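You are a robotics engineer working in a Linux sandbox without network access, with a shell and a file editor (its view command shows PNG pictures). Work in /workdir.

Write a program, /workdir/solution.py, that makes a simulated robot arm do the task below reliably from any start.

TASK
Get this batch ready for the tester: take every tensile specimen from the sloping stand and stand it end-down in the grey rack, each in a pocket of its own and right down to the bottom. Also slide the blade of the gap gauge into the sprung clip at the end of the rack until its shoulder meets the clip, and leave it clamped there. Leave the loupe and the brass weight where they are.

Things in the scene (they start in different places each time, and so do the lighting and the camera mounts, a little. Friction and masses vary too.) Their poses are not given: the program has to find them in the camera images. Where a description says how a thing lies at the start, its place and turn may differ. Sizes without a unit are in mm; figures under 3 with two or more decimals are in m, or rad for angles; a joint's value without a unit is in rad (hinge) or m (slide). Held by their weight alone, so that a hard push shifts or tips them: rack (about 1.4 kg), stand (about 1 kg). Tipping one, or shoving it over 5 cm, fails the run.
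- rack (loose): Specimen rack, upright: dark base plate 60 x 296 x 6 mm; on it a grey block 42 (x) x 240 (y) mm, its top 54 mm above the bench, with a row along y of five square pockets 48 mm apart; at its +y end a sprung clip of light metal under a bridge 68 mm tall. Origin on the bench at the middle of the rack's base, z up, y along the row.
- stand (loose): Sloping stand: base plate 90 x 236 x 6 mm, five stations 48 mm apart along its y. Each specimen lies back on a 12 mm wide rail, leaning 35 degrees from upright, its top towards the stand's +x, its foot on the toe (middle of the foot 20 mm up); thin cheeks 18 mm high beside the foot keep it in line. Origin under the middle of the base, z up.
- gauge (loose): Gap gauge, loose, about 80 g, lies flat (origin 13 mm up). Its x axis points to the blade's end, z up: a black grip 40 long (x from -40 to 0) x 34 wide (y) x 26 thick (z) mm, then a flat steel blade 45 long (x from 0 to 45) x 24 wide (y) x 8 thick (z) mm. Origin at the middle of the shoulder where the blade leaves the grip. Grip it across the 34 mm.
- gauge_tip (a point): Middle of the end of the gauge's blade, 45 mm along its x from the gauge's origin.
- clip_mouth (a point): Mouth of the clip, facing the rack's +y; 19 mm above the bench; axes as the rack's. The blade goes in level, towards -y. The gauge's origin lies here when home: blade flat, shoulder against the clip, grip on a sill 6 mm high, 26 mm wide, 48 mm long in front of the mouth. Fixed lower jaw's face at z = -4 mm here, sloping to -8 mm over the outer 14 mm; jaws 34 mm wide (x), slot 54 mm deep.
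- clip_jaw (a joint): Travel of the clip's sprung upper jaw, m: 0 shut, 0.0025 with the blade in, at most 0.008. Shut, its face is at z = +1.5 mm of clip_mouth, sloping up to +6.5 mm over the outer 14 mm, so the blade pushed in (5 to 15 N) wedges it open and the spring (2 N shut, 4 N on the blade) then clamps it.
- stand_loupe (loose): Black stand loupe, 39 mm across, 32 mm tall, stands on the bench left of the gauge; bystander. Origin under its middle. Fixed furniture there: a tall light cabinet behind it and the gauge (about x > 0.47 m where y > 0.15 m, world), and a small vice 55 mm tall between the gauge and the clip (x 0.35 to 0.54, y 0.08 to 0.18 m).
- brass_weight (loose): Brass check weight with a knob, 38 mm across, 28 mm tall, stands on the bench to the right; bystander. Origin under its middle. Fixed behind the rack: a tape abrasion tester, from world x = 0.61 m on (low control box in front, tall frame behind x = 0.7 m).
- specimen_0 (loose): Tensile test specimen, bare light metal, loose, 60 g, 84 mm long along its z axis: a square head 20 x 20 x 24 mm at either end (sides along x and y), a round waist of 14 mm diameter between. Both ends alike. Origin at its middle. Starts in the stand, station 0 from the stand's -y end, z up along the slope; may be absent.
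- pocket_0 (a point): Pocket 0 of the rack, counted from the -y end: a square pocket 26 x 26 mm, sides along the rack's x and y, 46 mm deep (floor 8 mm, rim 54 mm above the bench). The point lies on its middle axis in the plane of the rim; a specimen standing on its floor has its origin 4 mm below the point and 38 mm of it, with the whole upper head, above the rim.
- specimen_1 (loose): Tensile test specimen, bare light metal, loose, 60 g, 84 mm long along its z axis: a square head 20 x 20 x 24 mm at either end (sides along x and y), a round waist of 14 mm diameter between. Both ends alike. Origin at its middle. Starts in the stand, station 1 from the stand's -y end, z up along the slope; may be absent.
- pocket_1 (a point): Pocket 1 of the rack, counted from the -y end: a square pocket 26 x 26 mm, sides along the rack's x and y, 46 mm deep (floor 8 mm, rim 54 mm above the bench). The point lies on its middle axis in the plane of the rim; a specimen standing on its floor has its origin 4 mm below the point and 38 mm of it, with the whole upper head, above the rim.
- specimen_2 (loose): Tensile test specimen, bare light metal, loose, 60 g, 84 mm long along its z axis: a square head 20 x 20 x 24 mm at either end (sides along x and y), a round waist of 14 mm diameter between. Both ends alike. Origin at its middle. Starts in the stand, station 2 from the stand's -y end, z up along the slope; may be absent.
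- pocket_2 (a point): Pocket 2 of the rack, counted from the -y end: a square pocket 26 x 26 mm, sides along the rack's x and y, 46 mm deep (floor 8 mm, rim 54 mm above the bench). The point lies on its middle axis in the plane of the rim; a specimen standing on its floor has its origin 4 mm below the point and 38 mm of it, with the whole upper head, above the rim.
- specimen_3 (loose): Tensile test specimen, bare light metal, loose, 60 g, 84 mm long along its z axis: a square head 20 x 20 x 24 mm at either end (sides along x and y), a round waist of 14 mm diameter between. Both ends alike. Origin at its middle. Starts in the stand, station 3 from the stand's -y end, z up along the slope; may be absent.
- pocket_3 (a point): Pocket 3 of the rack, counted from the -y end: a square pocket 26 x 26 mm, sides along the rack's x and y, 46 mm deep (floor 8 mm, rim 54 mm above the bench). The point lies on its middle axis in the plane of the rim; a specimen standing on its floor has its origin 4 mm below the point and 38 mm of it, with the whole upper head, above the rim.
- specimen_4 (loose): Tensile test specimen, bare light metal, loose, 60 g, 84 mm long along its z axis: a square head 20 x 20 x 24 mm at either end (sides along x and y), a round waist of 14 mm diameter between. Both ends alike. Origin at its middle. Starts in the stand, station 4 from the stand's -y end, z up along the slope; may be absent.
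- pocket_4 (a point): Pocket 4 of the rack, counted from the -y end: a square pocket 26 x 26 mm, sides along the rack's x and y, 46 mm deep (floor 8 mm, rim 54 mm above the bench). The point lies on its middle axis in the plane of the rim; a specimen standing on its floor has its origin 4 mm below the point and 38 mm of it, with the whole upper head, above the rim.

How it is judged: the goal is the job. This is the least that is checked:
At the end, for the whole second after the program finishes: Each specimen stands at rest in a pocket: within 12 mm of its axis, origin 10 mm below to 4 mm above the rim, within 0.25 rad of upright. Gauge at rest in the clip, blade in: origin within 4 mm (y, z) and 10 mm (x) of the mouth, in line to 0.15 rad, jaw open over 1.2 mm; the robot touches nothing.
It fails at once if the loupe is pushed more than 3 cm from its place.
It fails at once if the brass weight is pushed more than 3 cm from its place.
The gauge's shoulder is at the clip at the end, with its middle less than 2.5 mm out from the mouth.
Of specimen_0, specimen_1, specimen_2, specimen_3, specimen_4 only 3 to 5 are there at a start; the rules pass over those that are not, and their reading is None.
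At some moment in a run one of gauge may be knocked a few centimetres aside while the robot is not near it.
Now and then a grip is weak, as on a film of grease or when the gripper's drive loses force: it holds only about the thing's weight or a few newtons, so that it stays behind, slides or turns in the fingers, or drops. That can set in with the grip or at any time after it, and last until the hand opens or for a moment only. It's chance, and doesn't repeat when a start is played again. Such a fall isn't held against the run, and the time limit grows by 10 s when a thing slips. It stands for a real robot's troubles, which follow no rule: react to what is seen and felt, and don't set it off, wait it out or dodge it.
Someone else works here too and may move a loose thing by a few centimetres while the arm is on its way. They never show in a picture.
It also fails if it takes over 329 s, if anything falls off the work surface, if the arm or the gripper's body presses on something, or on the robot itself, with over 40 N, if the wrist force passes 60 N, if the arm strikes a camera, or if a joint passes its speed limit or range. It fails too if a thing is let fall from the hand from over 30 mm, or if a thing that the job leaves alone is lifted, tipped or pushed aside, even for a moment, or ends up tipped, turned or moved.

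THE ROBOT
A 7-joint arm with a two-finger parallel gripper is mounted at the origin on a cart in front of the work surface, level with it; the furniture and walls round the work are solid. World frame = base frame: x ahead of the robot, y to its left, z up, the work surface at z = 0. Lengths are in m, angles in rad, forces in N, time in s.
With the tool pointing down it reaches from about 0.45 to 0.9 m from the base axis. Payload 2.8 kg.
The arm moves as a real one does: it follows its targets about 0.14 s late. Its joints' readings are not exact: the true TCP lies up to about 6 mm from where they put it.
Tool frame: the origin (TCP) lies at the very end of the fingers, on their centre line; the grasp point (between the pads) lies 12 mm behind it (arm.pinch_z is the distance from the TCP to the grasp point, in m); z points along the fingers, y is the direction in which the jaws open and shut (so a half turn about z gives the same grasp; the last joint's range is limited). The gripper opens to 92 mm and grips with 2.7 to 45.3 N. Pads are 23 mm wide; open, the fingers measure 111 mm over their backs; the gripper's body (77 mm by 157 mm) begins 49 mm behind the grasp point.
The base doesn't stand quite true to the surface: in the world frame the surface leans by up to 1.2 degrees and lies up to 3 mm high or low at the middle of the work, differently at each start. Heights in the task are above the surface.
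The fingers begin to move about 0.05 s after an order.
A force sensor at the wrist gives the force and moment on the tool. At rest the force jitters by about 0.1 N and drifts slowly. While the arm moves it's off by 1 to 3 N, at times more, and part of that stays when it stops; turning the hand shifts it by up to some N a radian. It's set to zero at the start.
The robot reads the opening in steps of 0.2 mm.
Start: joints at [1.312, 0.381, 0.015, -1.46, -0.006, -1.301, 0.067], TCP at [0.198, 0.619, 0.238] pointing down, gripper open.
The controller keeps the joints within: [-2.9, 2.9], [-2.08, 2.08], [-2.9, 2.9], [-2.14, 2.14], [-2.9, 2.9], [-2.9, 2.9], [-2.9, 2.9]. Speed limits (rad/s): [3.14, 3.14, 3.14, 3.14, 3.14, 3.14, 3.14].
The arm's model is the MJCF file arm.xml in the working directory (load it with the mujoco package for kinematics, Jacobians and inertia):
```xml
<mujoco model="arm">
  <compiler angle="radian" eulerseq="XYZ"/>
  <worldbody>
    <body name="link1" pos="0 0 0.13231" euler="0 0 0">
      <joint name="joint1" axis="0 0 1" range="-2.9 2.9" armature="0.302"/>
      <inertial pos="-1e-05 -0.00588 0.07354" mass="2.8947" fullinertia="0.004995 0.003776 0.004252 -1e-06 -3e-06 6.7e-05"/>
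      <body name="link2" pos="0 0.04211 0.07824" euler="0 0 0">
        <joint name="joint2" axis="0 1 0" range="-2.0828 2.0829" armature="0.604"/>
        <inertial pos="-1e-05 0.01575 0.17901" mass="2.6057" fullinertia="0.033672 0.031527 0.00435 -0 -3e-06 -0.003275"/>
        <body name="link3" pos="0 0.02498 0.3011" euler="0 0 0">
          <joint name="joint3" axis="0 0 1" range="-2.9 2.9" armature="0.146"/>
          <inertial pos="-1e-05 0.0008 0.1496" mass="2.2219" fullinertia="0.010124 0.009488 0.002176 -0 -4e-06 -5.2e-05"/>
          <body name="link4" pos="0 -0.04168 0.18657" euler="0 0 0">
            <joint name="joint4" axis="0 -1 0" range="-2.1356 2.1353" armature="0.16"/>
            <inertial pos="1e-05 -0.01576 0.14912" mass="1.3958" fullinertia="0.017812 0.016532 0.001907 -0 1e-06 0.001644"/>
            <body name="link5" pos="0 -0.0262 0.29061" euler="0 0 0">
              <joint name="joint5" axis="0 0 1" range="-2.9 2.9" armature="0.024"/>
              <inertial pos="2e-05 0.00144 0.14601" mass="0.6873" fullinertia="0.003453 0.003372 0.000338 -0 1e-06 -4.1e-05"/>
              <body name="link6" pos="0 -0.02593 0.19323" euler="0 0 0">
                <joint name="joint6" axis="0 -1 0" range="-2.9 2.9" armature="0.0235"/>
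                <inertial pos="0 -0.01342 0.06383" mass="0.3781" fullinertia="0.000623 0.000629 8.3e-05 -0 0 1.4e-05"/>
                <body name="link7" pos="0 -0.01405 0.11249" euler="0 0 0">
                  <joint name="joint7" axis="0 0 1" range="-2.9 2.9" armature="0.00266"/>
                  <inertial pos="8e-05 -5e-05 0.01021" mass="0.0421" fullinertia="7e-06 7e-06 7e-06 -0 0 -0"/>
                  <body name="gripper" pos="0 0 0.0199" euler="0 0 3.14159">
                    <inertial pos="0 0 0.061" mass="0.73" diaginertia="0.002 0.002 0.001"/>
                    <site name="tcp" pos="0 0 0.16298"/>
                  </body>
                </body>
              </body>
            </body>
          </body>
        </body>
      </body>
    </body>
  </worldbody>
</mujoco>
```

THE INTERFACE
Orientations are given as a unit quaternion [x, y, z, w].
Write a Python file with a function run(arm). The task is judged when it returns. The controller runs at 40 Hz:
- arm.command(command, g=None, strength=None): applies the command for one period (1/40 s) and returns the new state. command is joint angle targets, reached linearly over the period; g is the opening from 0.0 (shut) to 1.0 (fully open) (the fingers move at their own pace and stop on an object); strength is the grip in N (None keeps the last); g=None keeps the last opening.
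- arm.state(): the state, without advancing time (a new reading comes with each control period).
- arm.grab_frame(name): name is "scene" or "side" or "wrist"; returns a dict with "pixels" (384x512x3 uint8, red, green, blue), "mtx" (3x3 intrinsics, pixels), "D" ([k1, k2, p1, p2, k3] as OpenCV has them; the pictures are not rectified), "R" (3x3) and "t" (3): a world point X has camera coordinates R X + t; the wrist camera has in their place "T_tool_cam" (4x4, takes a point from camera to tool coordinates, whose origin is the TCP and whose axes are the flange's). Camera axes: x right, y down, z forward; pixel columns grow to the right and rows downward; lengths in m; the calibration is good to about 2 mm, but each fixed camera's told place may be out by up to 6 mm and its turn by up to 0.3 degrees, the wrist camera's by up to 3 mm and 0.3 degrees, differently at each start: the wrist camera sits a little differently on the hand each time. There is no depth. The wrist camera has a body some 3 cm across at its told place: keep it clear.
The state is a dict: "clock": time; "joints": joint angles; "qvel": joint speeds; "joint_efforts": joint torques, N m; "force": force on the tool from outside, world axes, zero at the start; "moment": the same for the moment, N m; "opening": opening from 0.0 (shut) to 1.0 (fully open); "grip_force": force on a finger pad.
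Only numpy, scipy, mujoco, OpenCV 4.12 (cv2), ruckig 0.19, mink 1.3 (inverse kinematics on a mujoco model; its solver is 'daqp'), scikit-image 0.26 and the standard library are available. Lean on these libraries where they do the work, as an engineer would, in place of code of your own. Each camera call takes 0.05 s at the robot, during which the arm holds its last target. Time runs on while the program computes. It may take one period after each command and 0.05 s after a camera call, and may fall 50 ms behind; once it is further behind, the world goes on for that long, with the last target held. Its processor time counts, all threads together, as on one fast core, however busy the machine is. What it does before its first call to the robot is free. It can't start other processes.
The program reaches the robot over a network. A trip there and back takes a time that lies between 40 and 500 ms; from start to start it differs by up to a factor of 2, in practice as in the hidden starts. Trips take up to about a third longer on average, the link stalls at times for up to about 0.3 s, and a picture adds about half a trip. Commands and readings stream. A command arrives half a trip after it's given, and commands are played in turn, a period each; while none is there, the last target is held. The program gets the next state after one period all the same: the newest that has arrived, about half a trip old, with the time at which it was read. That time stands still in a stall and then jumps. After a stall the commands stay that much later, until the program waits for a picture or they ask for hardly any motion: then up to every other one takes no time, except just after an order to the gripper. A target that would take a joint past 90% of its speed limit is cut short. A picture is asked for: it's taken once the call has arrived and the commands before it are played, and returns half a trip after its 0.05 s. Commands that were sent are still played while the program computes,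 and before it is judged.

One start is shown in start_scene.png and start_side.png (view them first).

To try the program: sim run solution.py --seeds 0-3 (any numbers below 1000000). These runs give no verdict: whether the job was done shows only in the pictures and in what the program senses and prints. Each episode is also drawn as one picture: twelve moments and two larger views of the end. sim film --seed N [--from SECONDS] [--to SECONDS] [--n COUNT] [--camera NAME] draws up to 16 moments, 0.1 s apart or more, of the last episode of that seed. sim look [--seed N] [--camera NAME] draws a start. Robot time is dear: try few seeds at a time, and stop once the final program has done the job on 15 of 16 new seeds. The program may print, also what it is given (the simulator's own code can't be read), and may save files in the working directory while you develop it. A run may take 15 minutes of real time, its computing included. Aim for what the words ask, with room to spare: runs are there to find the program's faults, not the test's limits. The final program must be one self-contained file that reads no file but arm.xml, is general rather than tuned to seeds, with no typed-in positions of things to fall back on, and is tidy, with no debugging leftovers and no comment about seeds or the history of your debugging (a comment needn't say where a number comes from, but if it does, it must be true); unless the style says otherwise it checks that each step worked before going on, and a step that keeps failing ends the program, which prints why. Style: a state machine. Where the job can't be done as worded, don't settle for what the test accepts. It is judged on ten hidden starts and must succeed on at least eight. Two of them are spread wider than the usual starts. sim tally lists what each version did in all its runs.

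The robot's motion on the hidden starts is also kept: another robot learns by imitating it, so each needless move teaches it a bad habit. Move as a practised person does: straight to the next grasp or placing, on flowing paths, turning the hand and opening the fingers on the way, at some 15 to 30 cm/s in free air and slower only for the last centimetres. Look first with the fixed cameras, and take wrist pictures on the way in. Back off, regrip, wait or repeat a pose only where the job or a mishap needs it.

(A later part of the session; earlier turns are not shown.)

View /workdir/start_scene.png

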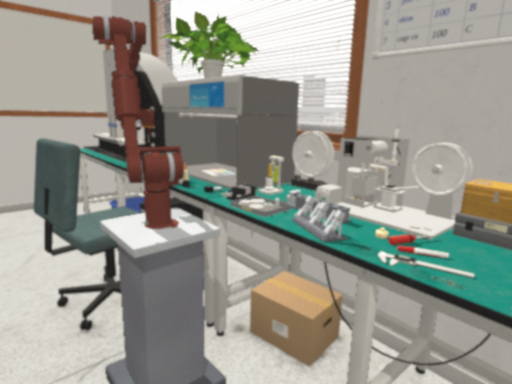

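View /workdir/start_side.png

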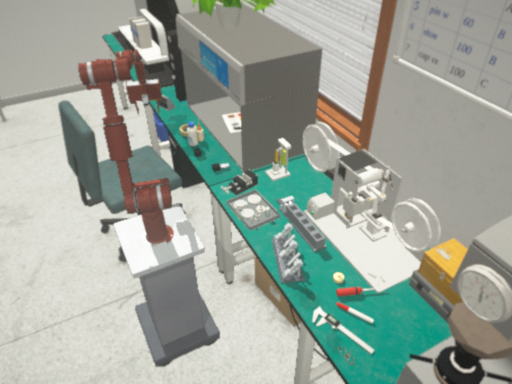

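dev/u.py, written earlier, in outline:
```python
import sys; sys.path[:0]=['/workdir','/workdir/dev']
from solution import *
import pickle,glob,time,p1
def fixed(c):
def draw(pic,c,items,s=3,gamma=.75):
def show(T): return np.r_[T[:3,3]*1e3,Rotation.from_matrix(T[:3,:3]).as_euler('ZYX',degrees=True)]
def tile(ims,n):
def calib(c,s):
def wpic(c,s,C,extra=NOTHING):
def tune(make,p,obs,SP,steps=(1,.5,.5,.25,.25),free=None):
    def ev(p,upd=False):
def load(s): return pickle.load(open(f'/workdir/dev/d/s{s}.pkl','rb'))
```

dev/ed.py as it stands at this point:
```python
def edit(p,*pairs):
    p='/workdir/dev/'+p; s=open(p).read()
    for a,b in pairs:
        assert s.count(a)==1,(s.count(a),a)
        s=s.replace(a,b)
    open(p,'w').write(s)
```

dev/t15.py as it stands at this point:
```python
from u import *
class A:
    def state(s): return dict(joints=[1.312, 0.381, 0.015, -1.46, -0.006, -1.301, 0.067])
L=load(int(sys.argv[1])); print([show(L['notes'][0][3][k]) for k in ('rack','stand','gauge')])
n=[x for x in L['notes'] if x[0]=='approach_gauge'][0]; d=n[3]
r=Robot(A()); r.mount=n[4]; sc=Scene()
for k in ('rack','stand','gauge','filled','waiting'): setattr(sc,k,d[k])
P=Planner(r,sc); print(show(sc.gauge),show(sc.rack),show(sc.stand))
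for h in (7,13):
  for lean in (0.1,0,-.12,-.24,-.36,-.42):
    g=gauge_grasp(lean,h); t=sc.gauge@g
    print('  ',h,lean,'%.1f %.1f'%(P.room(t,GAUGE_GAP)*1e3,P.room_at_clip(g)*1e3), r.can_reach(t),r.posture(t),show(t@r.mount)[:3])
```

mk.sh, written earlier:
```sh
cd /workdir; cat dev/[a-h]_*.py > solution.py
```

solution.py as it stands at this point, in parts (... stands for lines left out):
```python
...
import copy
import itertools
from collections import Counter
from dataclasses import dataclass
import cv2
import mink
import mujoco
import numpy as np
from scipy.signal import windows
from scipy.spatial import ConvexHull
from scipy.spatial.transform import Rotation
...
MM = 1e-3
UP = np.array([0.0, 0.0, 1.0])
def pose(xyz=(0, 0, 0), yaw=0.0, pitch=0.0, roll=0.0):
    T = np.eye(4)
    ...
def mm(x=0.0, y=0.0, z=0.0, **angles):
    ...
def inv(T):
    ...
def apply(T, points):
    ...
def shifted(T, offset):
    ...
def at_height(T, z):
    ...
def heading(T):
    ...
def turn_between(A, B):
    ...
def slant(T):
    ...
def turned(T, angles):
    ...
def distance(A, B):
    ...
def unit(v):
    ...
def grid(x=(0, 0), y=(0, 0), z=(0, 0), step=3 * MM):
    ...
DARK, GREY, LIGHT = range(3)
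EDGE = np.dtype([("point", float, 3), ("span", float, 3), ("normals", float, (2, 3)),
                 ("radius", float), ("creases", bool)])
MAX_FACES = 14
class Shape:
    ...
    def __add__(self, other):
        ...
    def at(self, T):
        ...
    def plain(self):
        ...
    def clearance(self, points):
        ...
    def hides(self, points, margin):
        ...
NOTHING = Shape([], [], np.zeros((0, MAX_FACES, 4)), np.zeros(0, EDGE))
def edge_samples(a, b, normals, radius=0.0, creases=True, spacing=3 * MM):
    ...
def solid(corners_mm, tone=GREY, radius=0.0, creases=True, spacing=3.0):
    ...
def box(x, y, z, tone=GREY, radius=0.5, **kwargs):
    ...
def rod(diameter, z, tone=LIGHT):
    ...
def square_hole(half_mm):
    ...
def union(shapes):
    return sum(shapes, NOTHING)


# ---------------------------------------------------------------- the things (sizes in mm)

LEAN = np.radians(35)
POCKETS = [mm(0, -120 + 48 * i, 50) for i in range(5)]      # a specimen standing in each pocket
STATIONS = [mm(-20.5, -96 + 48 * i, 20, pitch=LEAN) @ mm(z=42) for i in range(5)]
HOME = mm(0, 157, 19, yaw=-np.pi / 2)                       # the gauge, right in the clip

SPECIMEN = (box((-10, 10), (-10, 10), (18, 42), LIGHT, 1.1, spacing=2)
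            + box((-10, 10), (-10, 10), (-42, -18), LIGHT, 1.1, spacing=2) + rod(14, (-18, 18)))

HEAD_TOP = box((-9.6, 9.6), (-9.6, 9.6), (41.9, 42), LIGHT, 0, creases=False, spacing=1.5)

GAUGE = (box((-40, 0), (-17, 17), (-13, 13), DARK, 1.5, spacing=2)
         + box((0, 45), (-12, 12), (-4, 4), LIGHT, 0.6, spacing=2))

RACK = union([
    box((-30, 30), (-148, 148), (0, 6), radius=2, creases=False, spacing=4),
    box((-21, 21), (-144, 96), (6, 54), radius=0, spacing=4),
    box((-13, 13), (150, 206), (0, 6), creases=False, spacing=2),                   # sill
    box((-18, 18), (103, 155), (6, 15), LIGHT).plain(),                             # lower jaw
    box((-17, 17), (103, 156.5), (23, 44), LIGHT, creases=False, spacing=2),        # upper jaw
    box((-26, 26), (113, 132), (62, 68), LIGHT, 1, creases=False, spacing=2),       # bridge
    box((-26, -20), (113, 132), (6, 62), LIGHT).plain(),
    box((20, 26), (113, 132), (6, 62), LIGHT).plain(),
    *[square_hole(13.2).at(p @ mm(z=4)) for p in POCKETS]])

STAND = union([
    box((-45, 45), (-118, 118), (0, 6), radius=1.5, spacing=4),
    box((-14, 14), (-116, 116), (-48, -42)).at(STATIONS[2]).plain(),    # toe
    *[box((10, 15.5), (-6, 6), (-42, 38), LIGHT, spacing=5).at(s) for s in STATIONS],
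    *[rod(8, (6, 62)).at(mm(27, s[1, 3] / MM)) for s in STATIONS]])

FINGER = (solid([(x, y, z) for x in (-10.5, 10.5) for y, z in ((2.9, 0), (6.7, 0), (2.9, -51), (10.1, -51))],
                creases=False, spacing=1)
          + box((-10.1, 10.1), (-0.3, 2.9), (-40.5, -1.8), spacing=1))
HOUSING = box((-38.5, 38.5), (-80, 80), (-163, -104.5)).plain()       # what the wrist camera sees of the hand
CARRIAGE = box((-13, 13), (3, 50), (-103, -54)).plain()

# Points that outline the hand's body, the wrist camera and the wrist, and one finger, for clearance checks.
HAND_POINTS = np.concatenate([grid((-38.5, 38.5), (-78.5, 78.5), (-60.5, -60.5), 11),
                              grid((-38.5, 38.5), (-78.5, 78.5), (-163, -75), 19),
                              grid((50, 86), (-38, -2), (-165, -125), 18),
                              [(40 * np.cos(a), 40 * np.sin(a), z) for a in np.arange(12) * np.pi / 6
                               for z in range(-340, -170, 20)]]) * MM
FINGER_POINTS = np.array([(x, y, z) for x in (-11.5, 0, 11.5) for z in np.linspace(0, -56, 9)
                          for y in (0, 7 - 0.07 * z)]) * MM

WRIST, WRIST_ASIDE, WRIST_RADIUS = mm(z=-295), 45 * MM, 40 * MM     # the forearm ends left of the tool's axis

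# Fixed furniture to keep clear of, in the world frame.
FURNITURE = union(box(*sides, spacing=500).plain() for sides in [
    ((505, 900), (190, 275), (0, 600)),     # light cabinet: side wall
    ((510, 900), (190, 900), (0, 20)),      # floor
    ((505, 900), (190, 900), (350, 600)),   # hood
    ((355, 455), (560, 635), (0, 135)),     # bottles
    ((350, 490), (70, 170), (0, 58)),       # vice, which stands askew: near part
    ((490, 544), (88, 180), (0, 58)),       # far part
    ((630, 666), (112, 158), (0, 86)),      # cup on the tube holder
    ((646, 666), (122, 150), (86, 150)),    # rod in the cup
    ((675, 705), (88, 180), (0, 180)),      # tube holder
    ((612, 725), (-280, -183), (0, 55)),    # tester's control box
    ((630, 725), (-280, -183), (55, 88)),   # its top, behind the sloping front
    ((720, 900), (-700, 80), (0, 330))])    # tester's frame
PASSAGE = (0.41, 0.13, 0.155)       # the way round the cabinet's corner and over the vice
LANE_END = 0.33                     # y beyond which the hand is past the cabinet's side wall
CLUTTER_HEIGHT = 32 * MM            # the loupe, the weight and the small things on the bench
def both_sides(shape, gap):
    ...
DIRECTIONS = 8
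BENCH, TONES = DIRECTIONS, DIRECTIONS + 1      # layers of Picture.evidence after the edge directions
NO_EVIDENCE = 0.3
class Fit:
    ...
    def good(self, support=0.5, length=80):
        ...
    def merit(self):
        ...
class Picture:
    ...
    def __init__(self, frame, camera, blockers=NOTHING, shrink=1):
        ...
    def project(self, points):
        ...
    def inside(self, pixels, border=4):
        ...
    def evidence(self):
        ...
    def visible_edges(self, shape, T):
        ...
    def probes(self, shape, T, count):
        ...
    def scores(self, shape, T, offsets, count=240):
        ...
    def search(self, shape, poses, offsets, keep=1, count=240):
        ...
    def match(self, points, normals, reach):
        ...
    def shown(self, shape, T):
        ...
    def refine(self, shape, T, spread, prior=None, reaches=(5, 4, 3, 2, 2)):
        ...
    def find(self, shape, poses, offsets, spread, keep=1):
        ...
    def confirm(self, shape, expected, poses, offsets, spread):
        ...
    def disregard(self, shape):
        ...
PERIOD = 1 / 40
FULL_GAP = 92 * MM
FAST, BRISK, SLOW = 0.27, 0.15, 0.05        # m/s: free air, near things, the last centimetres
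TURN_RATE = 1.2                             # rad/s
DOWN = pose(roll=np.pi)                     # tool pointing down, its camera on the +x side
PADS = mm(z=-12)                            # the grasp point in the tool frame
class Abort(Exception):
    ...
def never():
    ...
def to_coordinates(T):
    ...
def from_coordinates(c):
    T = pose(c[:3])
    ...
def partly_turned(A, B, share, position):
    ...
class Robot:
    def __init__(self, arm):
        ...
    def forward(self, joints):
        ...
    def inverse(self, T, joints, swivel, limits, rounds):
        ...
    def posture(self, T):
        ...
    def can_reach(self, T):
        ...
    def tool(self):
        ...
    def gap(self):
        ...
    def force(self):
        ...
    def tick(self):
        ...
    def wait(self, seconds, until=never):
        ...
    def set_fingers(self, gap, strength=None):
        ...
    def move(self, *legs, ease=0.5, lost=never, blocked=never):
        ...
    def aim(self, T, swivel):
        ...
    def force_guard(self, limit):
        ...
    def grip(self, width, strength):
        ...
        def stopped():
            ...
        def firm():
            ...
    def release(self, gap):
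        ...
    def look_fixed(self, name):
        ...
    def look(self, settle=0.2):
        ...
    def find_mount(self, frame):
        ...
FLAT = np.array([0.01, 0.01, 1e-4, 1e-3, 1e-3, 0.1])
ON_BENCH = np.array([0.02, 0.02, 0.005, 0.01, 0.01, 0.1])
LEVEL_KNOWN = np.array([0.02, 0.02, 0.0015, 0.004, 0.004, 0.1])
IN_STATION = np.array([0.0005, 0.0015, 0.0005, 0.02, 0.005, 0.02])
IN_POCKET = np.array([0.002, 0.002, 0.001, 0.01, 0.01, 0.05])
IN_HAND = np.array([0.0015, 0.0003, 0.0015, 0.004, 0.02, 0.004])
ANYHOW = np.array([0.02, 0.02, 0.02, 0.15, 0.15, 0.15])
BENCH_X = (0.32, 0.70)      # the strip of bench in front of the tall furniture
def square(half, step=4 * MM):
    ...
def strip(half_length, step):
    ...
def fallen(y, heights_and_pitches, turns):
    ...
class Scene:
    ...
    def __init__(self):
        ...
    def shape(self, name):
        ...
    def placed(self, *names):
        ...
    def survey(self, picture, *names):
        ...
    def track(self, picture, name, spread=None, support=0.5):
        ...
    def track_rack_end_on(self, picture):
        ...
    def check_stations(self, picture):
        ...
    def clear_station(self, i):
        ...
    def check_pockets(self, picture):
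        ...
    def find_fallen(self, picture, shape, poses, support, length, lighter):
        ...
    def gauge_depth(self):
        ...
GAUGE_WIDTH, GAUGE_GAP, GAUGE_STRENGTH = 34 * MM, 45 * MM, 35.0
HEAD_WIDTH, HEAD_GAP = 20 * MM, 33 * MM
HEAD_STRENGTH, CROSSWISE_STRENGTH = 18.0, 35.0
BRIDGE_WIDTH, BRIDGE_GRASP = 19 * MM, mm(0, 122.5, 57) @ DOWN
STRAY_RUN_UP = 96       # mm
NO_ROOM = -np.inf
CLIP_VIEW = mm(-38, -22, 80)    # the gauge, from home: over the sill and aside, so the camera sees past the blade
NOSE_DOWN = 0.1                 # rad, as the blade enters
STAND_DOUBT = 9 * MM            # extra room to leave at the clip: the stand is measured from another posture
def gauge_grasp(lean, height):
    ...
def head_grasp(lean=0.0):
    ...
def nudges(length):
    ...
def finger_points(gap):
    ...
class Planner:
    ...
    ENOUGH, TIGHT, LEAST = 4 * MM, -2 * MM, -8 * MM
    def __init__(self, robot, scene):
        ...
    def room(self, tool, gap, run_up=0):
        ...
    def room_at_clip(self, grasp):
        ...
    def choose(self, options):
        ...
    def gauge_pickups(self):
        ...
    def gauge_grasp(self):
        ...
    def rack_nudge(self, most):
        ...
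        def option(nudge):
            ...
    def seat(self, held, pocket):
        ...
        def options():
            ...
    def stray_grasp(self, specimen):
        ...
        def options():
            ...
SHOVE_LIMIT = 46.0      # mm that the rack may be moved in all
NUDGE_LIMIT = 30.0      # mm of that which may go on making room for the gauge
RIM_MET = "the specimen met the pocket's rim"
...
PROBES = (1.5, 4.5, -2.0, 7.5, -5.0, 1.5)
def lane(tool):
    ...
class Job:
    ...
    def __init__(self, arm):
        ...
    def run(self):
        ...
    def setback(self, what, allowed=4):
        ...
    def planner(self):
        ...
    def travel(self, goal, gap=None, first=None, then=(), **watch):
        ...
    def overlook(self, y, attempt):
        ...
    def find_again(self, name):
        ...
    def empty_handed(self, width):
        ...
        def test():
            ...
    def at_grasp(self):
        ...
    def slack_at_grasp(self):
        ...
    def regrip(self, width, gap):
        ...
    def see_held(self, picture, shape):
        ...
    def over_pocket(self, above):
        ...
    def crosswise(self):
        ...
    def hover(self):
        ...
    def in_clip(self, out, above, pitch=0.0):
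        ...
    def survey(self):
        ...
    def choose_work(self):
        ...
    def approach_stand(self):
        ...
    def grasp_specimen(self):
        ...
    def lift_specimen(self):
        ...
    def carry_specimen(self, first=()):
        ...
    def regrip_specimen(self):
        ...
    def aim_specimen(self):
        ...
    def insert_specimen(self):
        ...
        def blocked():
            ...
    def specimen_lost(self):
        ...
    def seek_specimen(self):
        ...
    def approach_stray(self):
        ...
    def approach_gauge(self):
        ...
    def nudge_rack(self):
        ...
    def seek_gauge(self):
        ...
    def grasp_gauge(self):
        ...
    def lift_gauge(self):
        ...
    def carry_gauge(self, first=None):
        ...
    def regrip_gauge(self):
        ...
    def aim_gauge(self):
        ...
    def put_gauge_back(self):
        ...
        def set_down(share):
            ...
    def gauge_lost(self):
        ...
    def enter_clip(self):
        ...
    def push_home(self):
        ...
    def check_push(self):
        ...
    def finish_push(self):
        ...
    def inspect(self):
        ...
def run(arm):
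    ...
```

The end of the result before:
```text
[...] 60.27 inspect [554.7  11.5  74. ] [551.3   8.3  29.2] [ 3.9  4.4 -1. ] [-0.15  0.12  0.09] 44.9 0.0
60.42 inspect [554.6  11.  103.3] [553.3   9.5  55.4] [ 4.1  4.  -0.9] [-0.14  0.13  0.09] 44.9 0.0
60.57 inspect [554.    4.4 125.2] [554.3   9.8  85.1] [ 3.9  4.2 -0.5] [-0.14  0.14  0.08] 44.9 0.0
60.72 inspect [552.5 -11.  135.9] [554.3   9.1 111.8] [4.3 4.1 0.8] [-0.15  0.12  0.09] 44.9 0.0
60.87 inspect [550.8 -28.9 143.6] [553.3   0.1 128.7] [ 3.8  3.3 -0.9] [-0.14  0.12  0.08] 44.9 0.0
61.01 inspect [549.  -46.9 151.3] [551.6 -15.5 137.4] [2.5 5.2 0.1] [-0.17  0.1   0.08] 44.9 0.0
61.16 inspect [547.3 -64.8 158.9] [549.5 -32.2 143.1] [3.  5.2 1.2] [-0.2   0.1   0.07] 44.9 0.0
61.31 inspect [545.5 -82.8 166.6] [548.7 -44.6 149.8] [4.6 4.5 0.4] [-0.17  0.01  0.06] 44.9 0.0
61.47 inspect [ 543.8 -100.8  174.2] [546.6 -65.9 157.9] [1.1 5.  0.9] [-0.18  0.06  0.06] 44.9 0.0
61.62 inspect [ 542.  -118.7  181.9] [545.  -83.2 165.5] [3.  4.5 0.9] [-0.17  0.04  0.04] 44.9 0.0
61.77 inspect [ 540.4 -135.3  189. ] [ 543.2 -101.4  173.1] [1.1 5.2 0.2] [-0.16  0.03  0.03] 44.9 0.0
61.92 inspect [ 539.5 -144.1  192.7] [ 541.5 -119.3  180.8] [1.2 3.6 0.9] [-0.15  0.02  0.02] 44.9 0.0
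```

```bash
cd /workdir && sim film --seed 300 --from 57.5 --to 60 --n 4 --camera scene; sim film --seed 300 --from 57.5 --to 60 --n 4 --camera side; python -c "
import sys; sys.path.insert(0,'dev')
from u import *
L=load(300); print([(n[0],round(n[1],1)) if isinstance(n[1],float) else n[:3] for n in L['notes']][-12:]); print(len(L['frames']))"; cat dev/show.py
```

```text
picture: /workdir/pics/part_5_300.png
picture: /workdir/pics/part_6_300.png
[('choose_work', 41.6), ('approach_gauge', 41.6), ('nudge_rack', 41.6), ('approach_gauge', 47.4), ('grasp_gauge', 50.8), ('lift_gauge', 52.6), ('aim_gauge', 55.2), ('enter_clip', 55.7), ('push_home', 57.4), ('check_push', 58.4), ('choose_work', 59.4), ('inspect', 59.4)]
16
from u import *
s=int(sys.argv[1]); L=load(s); sel=[int(a) for a in sys.argv[2:]] or range(1,len(L['frames']))
ims=[]
for k in sel:
    n,c,st,name=L['frames'][k]; sc=2 if len(sel)<=6 else 1; im=None
    fits=[f for f in L['fits'] if f[0]==k]
    im=cv2.resize((255*(cv2.undistort(c['pixels'],c['mtx'],c['D'])[...,::-1]/255)**.75).astype('u1'),None,fx=sc,fy=sc,interpolation=cv2.INTER_CUBIC)
    print(k,name,'%.1f'%st['clock'],' '.join('%.2f/%d'%f[6:8] for f in fits[:14]))
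    for _,sh,bl,cam,T0,T,sup,seen in fits:
        if sup<.5: continue
        pic=Picture(c,cam,Shape(**bl)); P,_,o,_=pic.visible_edges(Shape(**sh),T)
        for p in pic.project(P)[::1 if sc>1 else 2]: im[int((p[1]+.5)*sc),int((p[0]+.5)*sc)]=(0,0,255)
    cv2.putText(im,f'{k} {name} {st["clock"]:.1f}',(5,im.shape[0]-30*sc),0,.6,(255,255,255),1); ims.append(im[:360*sc])
cv2.imwrite('dev/o.png',tile(ims,4 if len(sel)>6 else 2))
```

View /workdir/pics/part_5_300.png

View /workdir/pics/part_6_300.png

```bash
cd /workdir && python dev/show.py 300 12 13 14 15
```

View /workdir/dev/o.png

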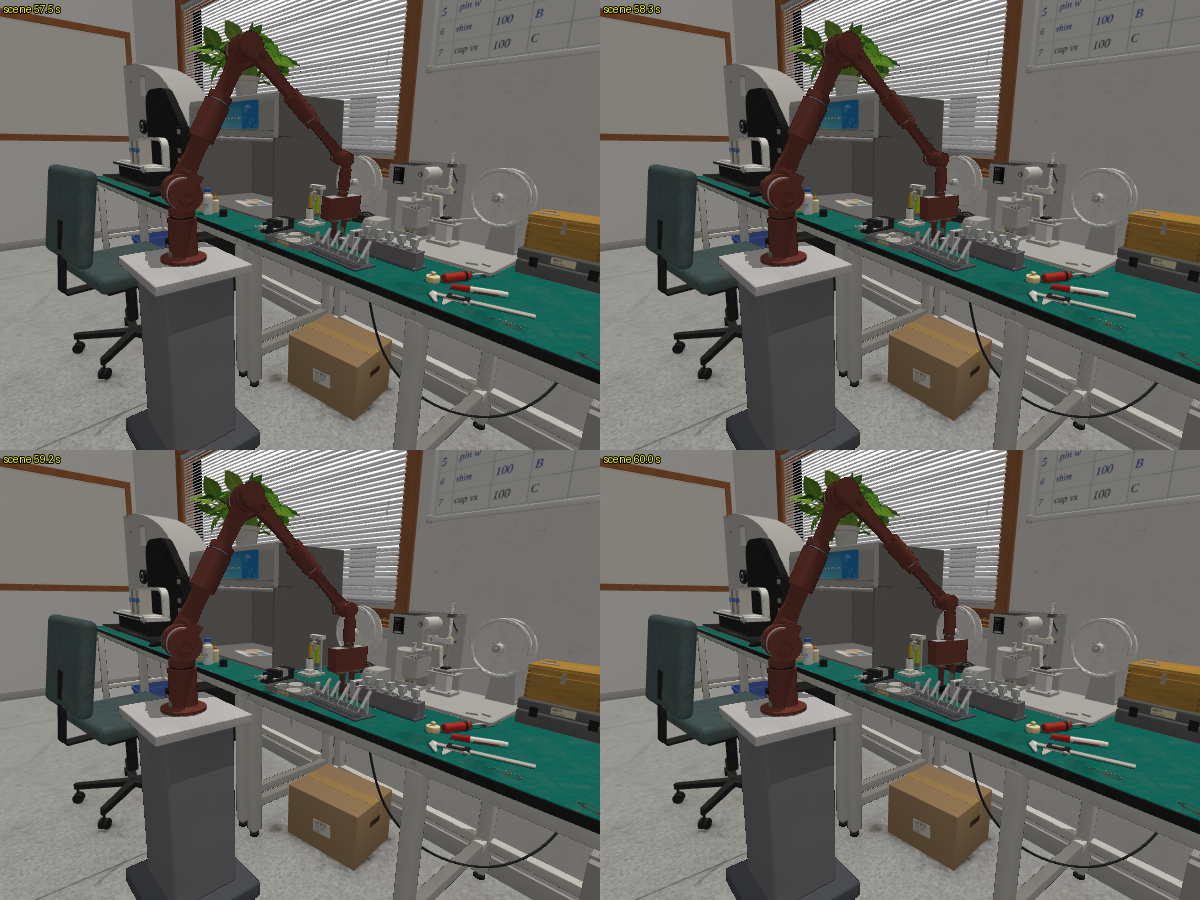

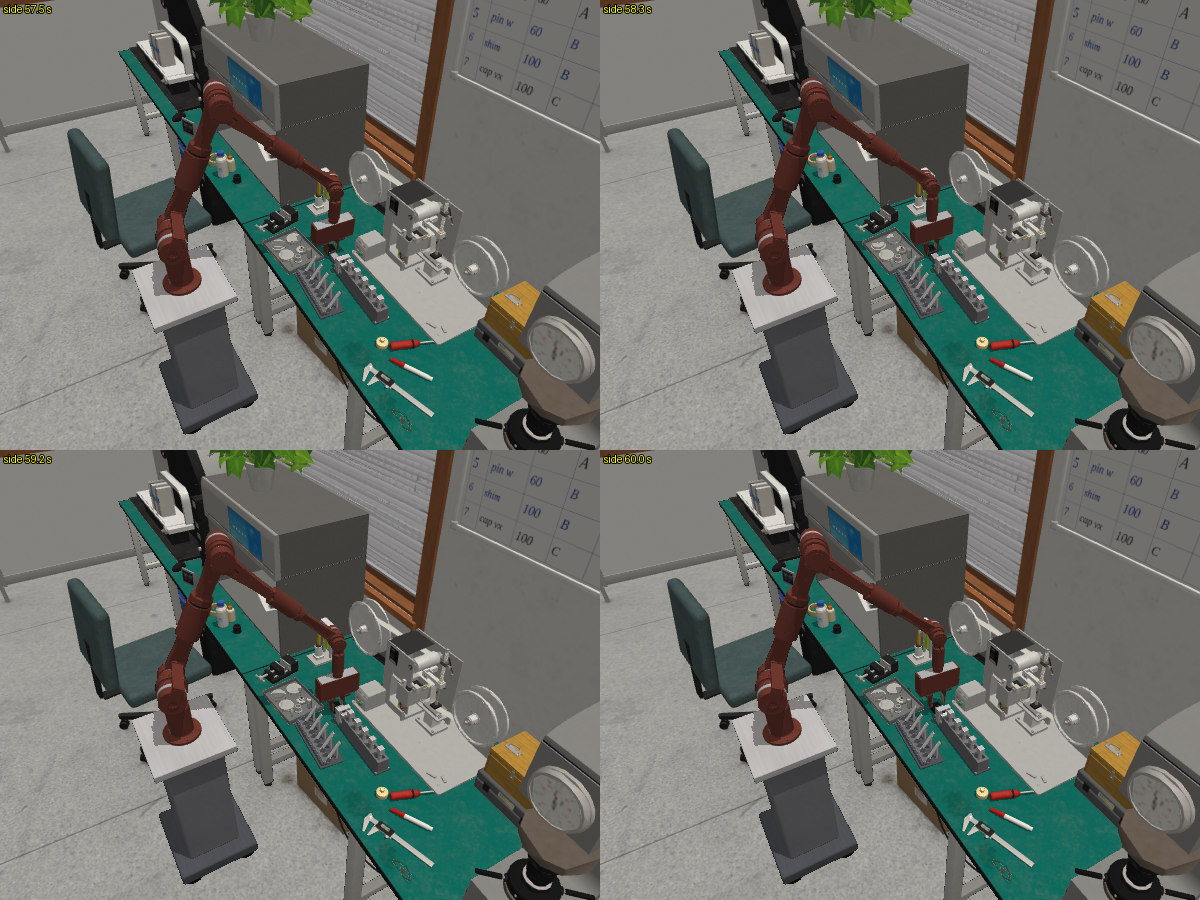

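```text
12 approach_gauge 50.8 0.92/438 0.92/438
13 aim_gauge 55.7 0.83/649 0.81/650 0.81/650 0.83/649 0.80/650 0.92/757 0.92/757
14 check_push 59.0 0.64/1422 0.64/1423 0.91/186 0.91/186 0.87/137 0.69/185
15 inspect 62.1 0.87/1600 0.87/1600 1.00/98 0.60/98 0.60/98 1.00/98 1.00/98 0.70/98 0.58/98 0.70/98 1.00/98 1.00/98 1.00/98 1.00/98
```

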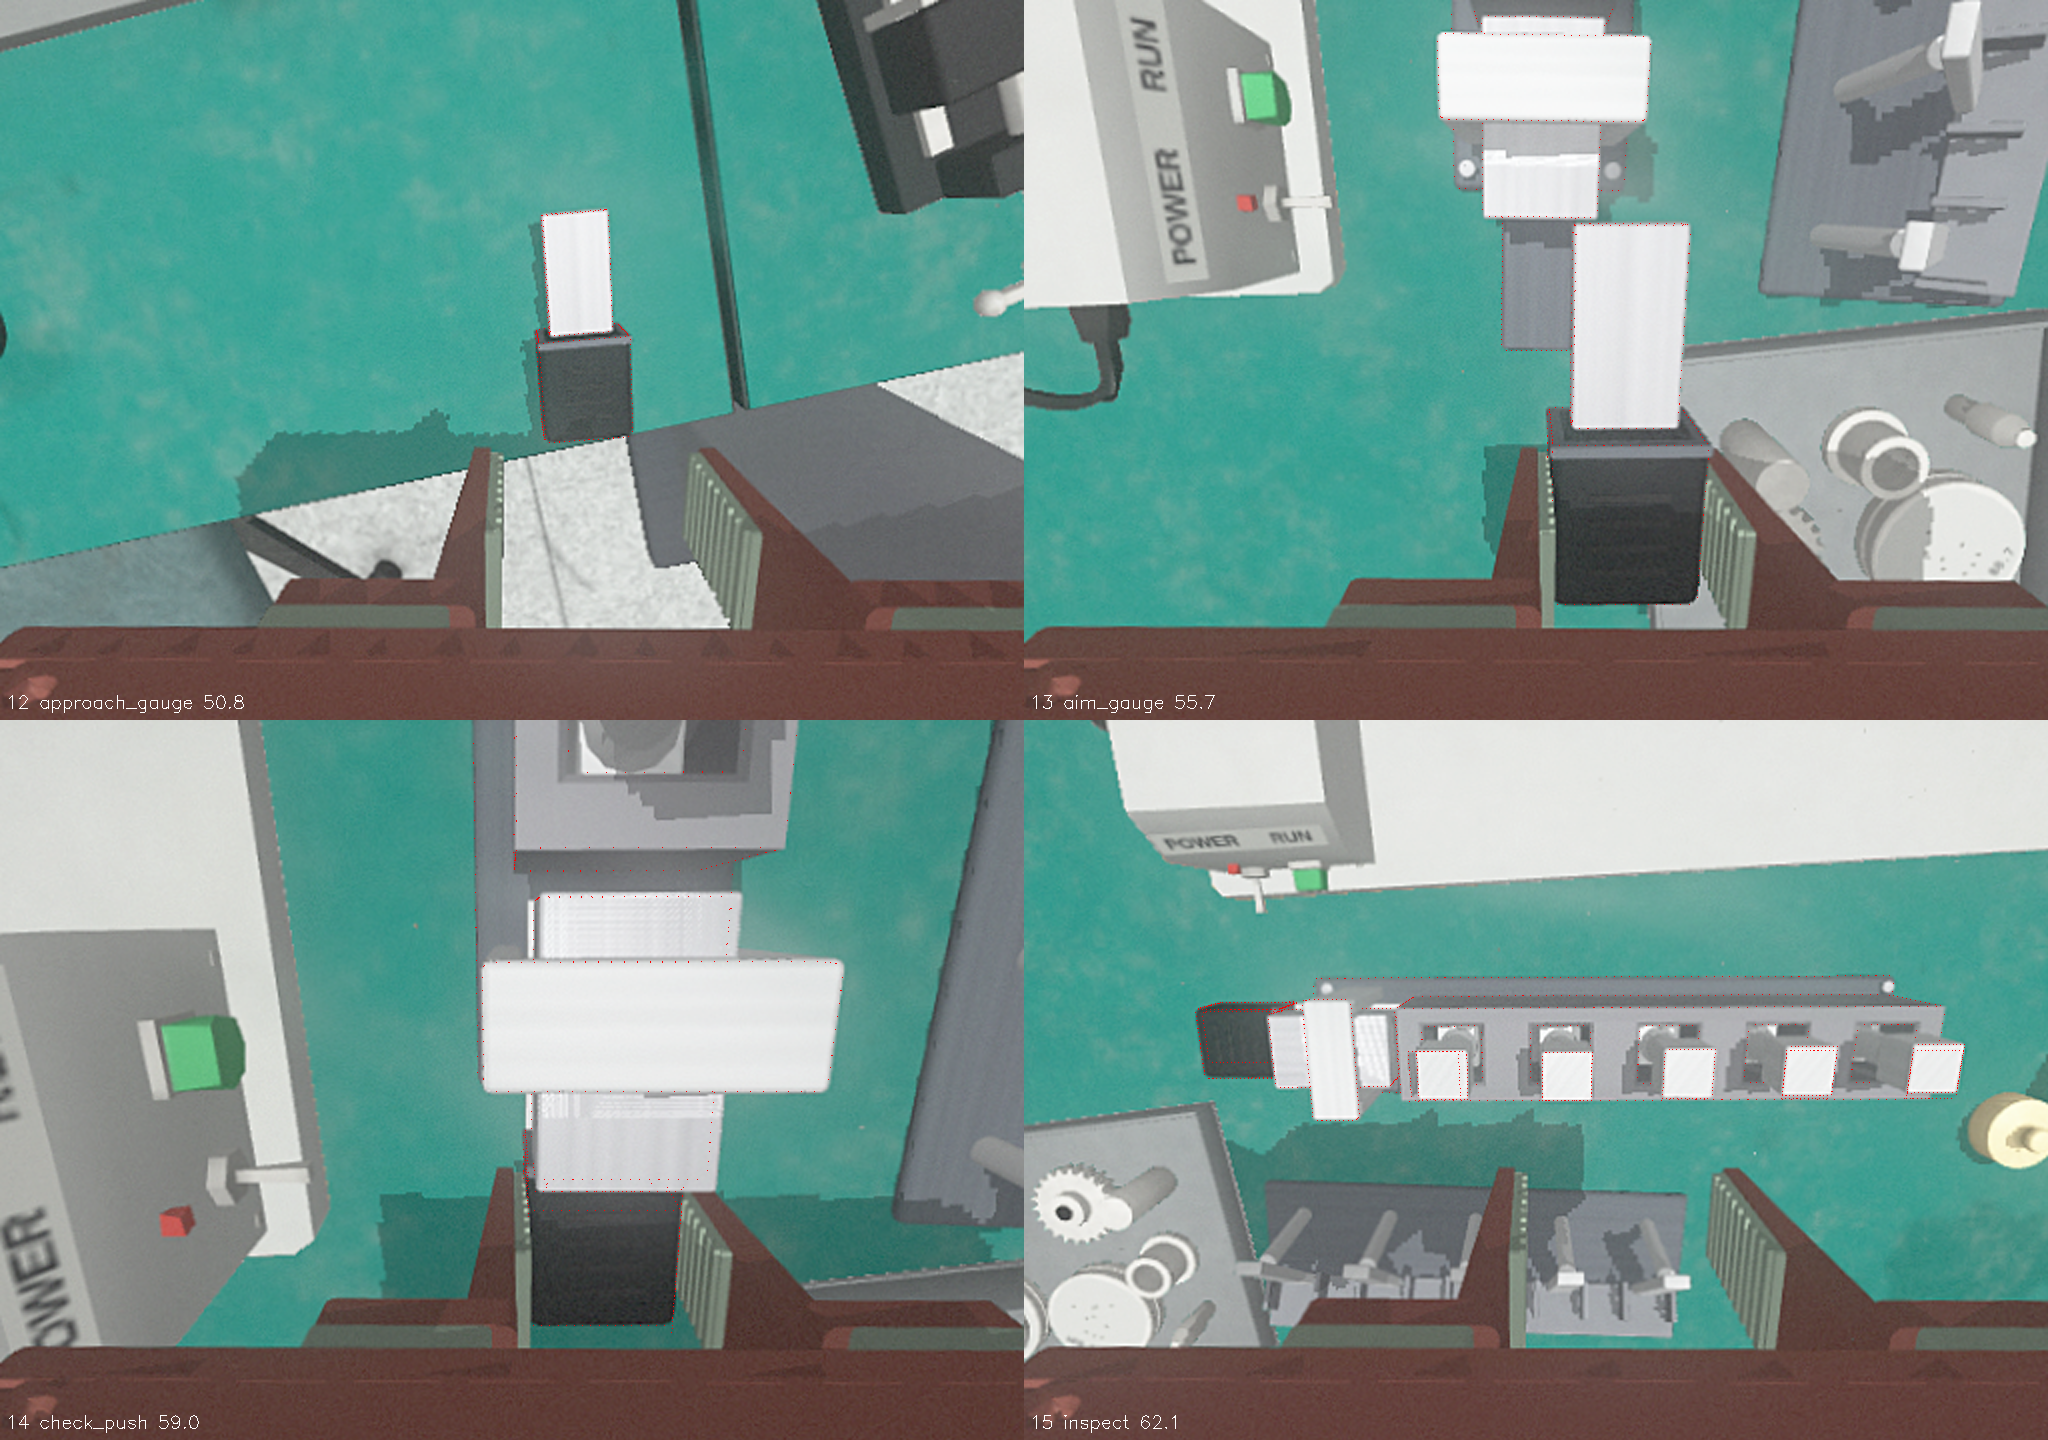

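```bash
cd /workdir && python - <<'E'
import sys; sys.path.insert(0,'dev')
from u import *
L=load(300)
def ray(k,uv):
    c=L['frames'][k][1]; cam=[f for f in L['fits'] if f[0]==k][0][3]
    d=np.linalg.inv(c['mtx'])@np.r_[np.array(uv)/2,1]; return cam[:3,3],unit(cam[:3,:3]@d)
def tri(*rs):
    A=sum(np.eye(3)-np.outer(d,d) for o,d in rs); b=sum((np.eye(3)-np.outer(d,d))@o for o,d in rs); p=np.linalg.solve(A,b)
    return (p*1e3).round(1),[round(np.linalg.norm(np.cross(p-o,d))*1e3,1) for o,d in rs]
print(tri(ray(13,(77,303)),ray(15,(112,92))))
print(tri(ray(13,(276,270)),ray(14,(265,508))))
print(tri(ray(13,(248,45)),ray(14,(215,210)),ray(15,(350,143))))
print(tri(ray(13,(222,203)),ray(14,(177,502)),ray(15,(210,149))))
for z in (70,75,80,85):
    o,d=ray(15,(112,92)); print(z,((o+d*(z/1e3-o[2])/d[2])*1e3).round())
    o,d=ray(15,(300,80)); print(z,((o+d*(z/1e3-o[2])/d[2])*1e3).round())
E
```

```text
(array([ 638.4, -195.6,   98.6]), [np.float64(4.9), np.float64(4.9)])
(array([ 625.3, -191.5,   23.1]), [np.float64(0.2), np.float64(0.2)])
(array([ 623.4, -262.1,   24.1]), [np.float64(1.4), np.float64(0.7), np.float64(1.9)])
(array([ 620.1, -214.3,   65.2]), [np.float64(1.8), np.float64(0.4), np.float64(2.1)])
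70 [ 641. -184.   70.]
70 [ 641. -257.   70.]
75 [ 640. -187.   75.]
75 [ 640. -258.   75.]
80 [ 639. -190.   80.]
80 [ 639. -260.   80.]
85 [ 638. -193.   85.]
85 [ 638. -261.   85.]
```

```bash
cd /workdir && python - <<'E'
import sys; sys.path.insert(0,'dev')
from ed import edit
edit('b_models.py',
('''    ((612, 725), (-280, -183), (0, 55)),    # tester's control box
    ((630, 725), (-280, -183), (55, 88)),   # its top, behind the sloping front
''','''    ((618, 725), (-280, -183), (0, 84)),    # tester's control box
    ((608, 618), (-280, -183), (0, 60)),    # its switches
'''))
E
sh dev/mk.sh; python dev/t15.py 300 | tail -12 | cut -c1-30
python dev/kin.py 1 40 -.125 -.46 > /tmp/k1.txt 2>&1 &
for s in 2 3 4; do python dev/kin.py $s 30 -.31 -.35 > /tmp/k$s.txt 2>&1 & done; wait; cut -c1-230 /tmp/k[1-4].txt; awk 'length>120' solution.py; python -m pyflakes solution.py
```

```text
   7 0.1 18.0 -inf True [ 0.85
   7 0 19.1 -inf True [ 1.15  
   7 -0.12 20.5 -inf True [ 1.
   7 -0.24 22.0 -7.4 True [ 1.
   7 -0.36 -inf -6.8 False [ 1
   7 -0.42 -inf -6.7 False [ 1
   13 0.1 18.0 -inf True [ 0.8
   13 0 19.1 -7.5 True [ 1.14 
   13 -0.12 20.8 -5.8 True [ 1
   13 -0.24 24.3 -5.5 True [ 1
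   13 -0.36 -inf -1.9 False [ 
   13 -0.42 -inf -1.8 False [ 
14 R [ 532. -128.    4.] S [ 398. -338.   -3.] G [398. 336. -39.] [426. 323. -39.] t 40 v 1.3 inspect | dev 0 lift_gauge | clear -3 lift_gauge  30 None
22 R [ 570. -355.   -7.] S [ 438. -317.   -5.] G [373. 316. -13.] [368. 291.   4.] t 36 v 2.2 grasp_gauge | dev 4 approach_gauge | clear -5 push_home  0 None
28 R [ 565. -339.    5.] S [ 431. -426.    4.] G [380. 291.  -0.] [378. 294.   1.] t 36 v 2.2 lift_gauge | dev 0 lift_gauge | clear 2 approach_stand  0 None
30 R [ 570. -357.    6.] S [ 430. -284.    5.] G [376. 325.  -5.] [369. 336.   1.] t 36 v 2.2 approach_gauge | dev 4 approach_gauge | clear 2 approach_stand  0 None
end
7 R [ 521. -352.   -8.] S [ 405. -341.  -13.] G [458. 326. -15.] [452. 318. -35.] t 39 v 1.4 inspect | dev 0 grasp_gauge | clear 3 approach_gauge  6 None
8 R [ 551. -370.   -6.] S [ 396. -315.   -6.] G [421. 299.  33.] [395. 281.  54.] t 40 v 1.7 lift_gauge | dev 0 lift_gauge | clear 5 check_push  16 None
13 R [ 548. -335.    2.] S [ 420. -279.   -7.] G [375. 316.   6.] [388. 331.  27.] t 40 v 1.5 inspect | dev 0 lift_gauge | clear 13 lift_gauge  30 None
14 R [ 578. -354.   -4.] S [ 408. -326.    4.] G [455. 276.   1.] [455. 301.  10.] t 36 v 1.7 approach_gauge | dev 0 lift_gauge | clear -5 inspect  0 None
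16 R [ 563. -356.   -7.] S [ 426. -347.    6.] G [388. 333.  31.] [386. 324.  20.] t 36 v 2.2 lift_gauge | dev 2 lift_gauge | clear -5 inspect  0 None
19 R [ 534. -366.   -6.] S [ 398. -343.  -10.] G [364. 356.  -1.] [366. 351. -12.] t 39 v 1.4 inspect | dev 0 lift_specimen | clear 9 push_home  10 None
22 R [ 538. -367.    4.] S [ 400. -298.   -8.] G [362. 305.  22.] [353. 326.  38.] t 39 v 2.2 lift_gauge | dev 0 lift_gauge | clear 1 check_push  6 None
24 R [ 541. -340.   -7.] S [ 399. -292.  -11.] G [406. 290. -27.] [425. 301. -44.] t 35 v 2.2 approach_gauge | dev 0 approach_gauge | clear 5 check_push  0 None
27 R [ 523. -342.    6.] S [ 405. -297.   10.] G [426. 288.  24.] [449. 278.  18.] t 36 v 2.2 grasp_gauge | dev 2 grasp_gauge | clear 9 grasp_gauge  0 None
28 R [ 526. -326.   -7.] S [ 410. -317.    8.] G [365. 342.  14.] [372. 321.  -3.] t 36 v 2.2 lift_gauge | dev 2 lift_gauge | clear 2 check_push  0 None
end
5 R [ 531. -325.    4.] S [ 404. -276.   -8.] G [445. 279.  37.] [452. 307.  43.] t 41 v 2.2 lift_gauge | dev 0 lift_gauge | clear 3 lift_gauge  24 None
11 R [ 555. -364.   -1.] S [ 406. -293.  -12.] G [377. 337.  -8.] [367. 319.  -0.] t 39 v 2.2 grasp_gauge | dev 1 lift_gauge | clear 0 push_home  6 None
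12 R [ 576. -355.   -6.] S [ 400. -323.   -8.] G [414. 409. -30.] [424. 432. -34.] t 37 v 1.7 inspect | dev 0 inspect | clear -7 inspect  0 None
13 R [ 580. -361.    1.] S [ 433. -346.    3.] G [377. 381.  35.] [348. 354.  37.] t 40 v 2.2 lift_gauge | dev 0 lift_gauge | clear 1 inspect  16 None
15 R [ 551. -360.   -1.] S [ 432. -305.   13.] G [360. 308.  22.] [364. 318.  30.] t 39 v 2.0 lift_gauge | dev 0 lift_gauge | clear -0 check_push  6 None
18 R [ 574. -346.   -4.] S [ 406. -297.  -10.] G [409. 362.  18.] [427. 358.  -5.] t 40 v 1.5 inspect | dev 0 inspect | clear 4 inspect  30 None
20 R [ 574. -358.   -1.] S [ 424. -291.   -1.] G [424. 364. -12.] [429. 376.  -5.] t 40 v 1.8 inspect | dev 0 approach_gauge | clear 5 push_home  16 None
21 R [ 551. -350.   -1.] S [ 435. -335.  -10.] G [361. 395.  39.] [347. 377.  27.] t 36 v 2.2 lift_gauge | dev 0 lift_gauge | clear 2 approach_stand  0 None
27 R [ 568. -361.   -2.] S [ 419. -348.   10.] G [402. 292. -22.] [374. 277. -15.] t 36 v 2.2 grasp_gauge | dev 2 lift_gauge | clear 0 check_push  0 None
end
2 R [ 550. -340.    0.] S [ 436. -322.   -8.] G [412. 359.  35.] [398. 385.  39.] t 36 v 2.2 lift_gauge | dev 0 lift_gauge | clear 2 approach_stand  0 None
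7 R [ 540. -332.    1.] S [ 412. -345.   -8.] G [367. 315.  -2.] [377. 314. -19.] t 35 v 2.2 approach_gauge | dev 0 approach_gauge | clear 4 inspect  0 None
15 R [ 576. -369.    8.] S [ 394. -283.   -6.] G [399. 273. -37.] [414. 250. -26.] t 37 v 2.2 approach_gauge | dev 0 approach_gauge | clear 1 inspect  0 None
18 R [ 528. -322.   -4.] S [ 400. -286.   -4.] G [449. 337.  36.] [478. 350.  48.] t 36 v 1.5 inspect | dev 0 lift_gauge | clear -5 lift_gauge  0 None
26 R [ 576. -370.    3.] S [ 393. -309.   10.] G [396. 372. -17.] [410. 375. -13.] t 40 v 1.5 inspect | dev 0 approach_stand | clear 4 check_push  16 None
27 R [ 539. -326.   -6.] S [ 399. -287.    0.] G [369. 365.  33.] [395. 336.  18.] t 36 v 2.2 lift_gauge | dev 3 lift_gauge | clear 3 inspect  0 None
29 R [ 529. -330.   -7.] S [ 406. -315.    0.] G [435. 303.  16.] [449. 309.  35.] t 36 v 2.2 grasp_gauge | dev 0 grasp_gauge | clear 4 inspect  0 None
end
```

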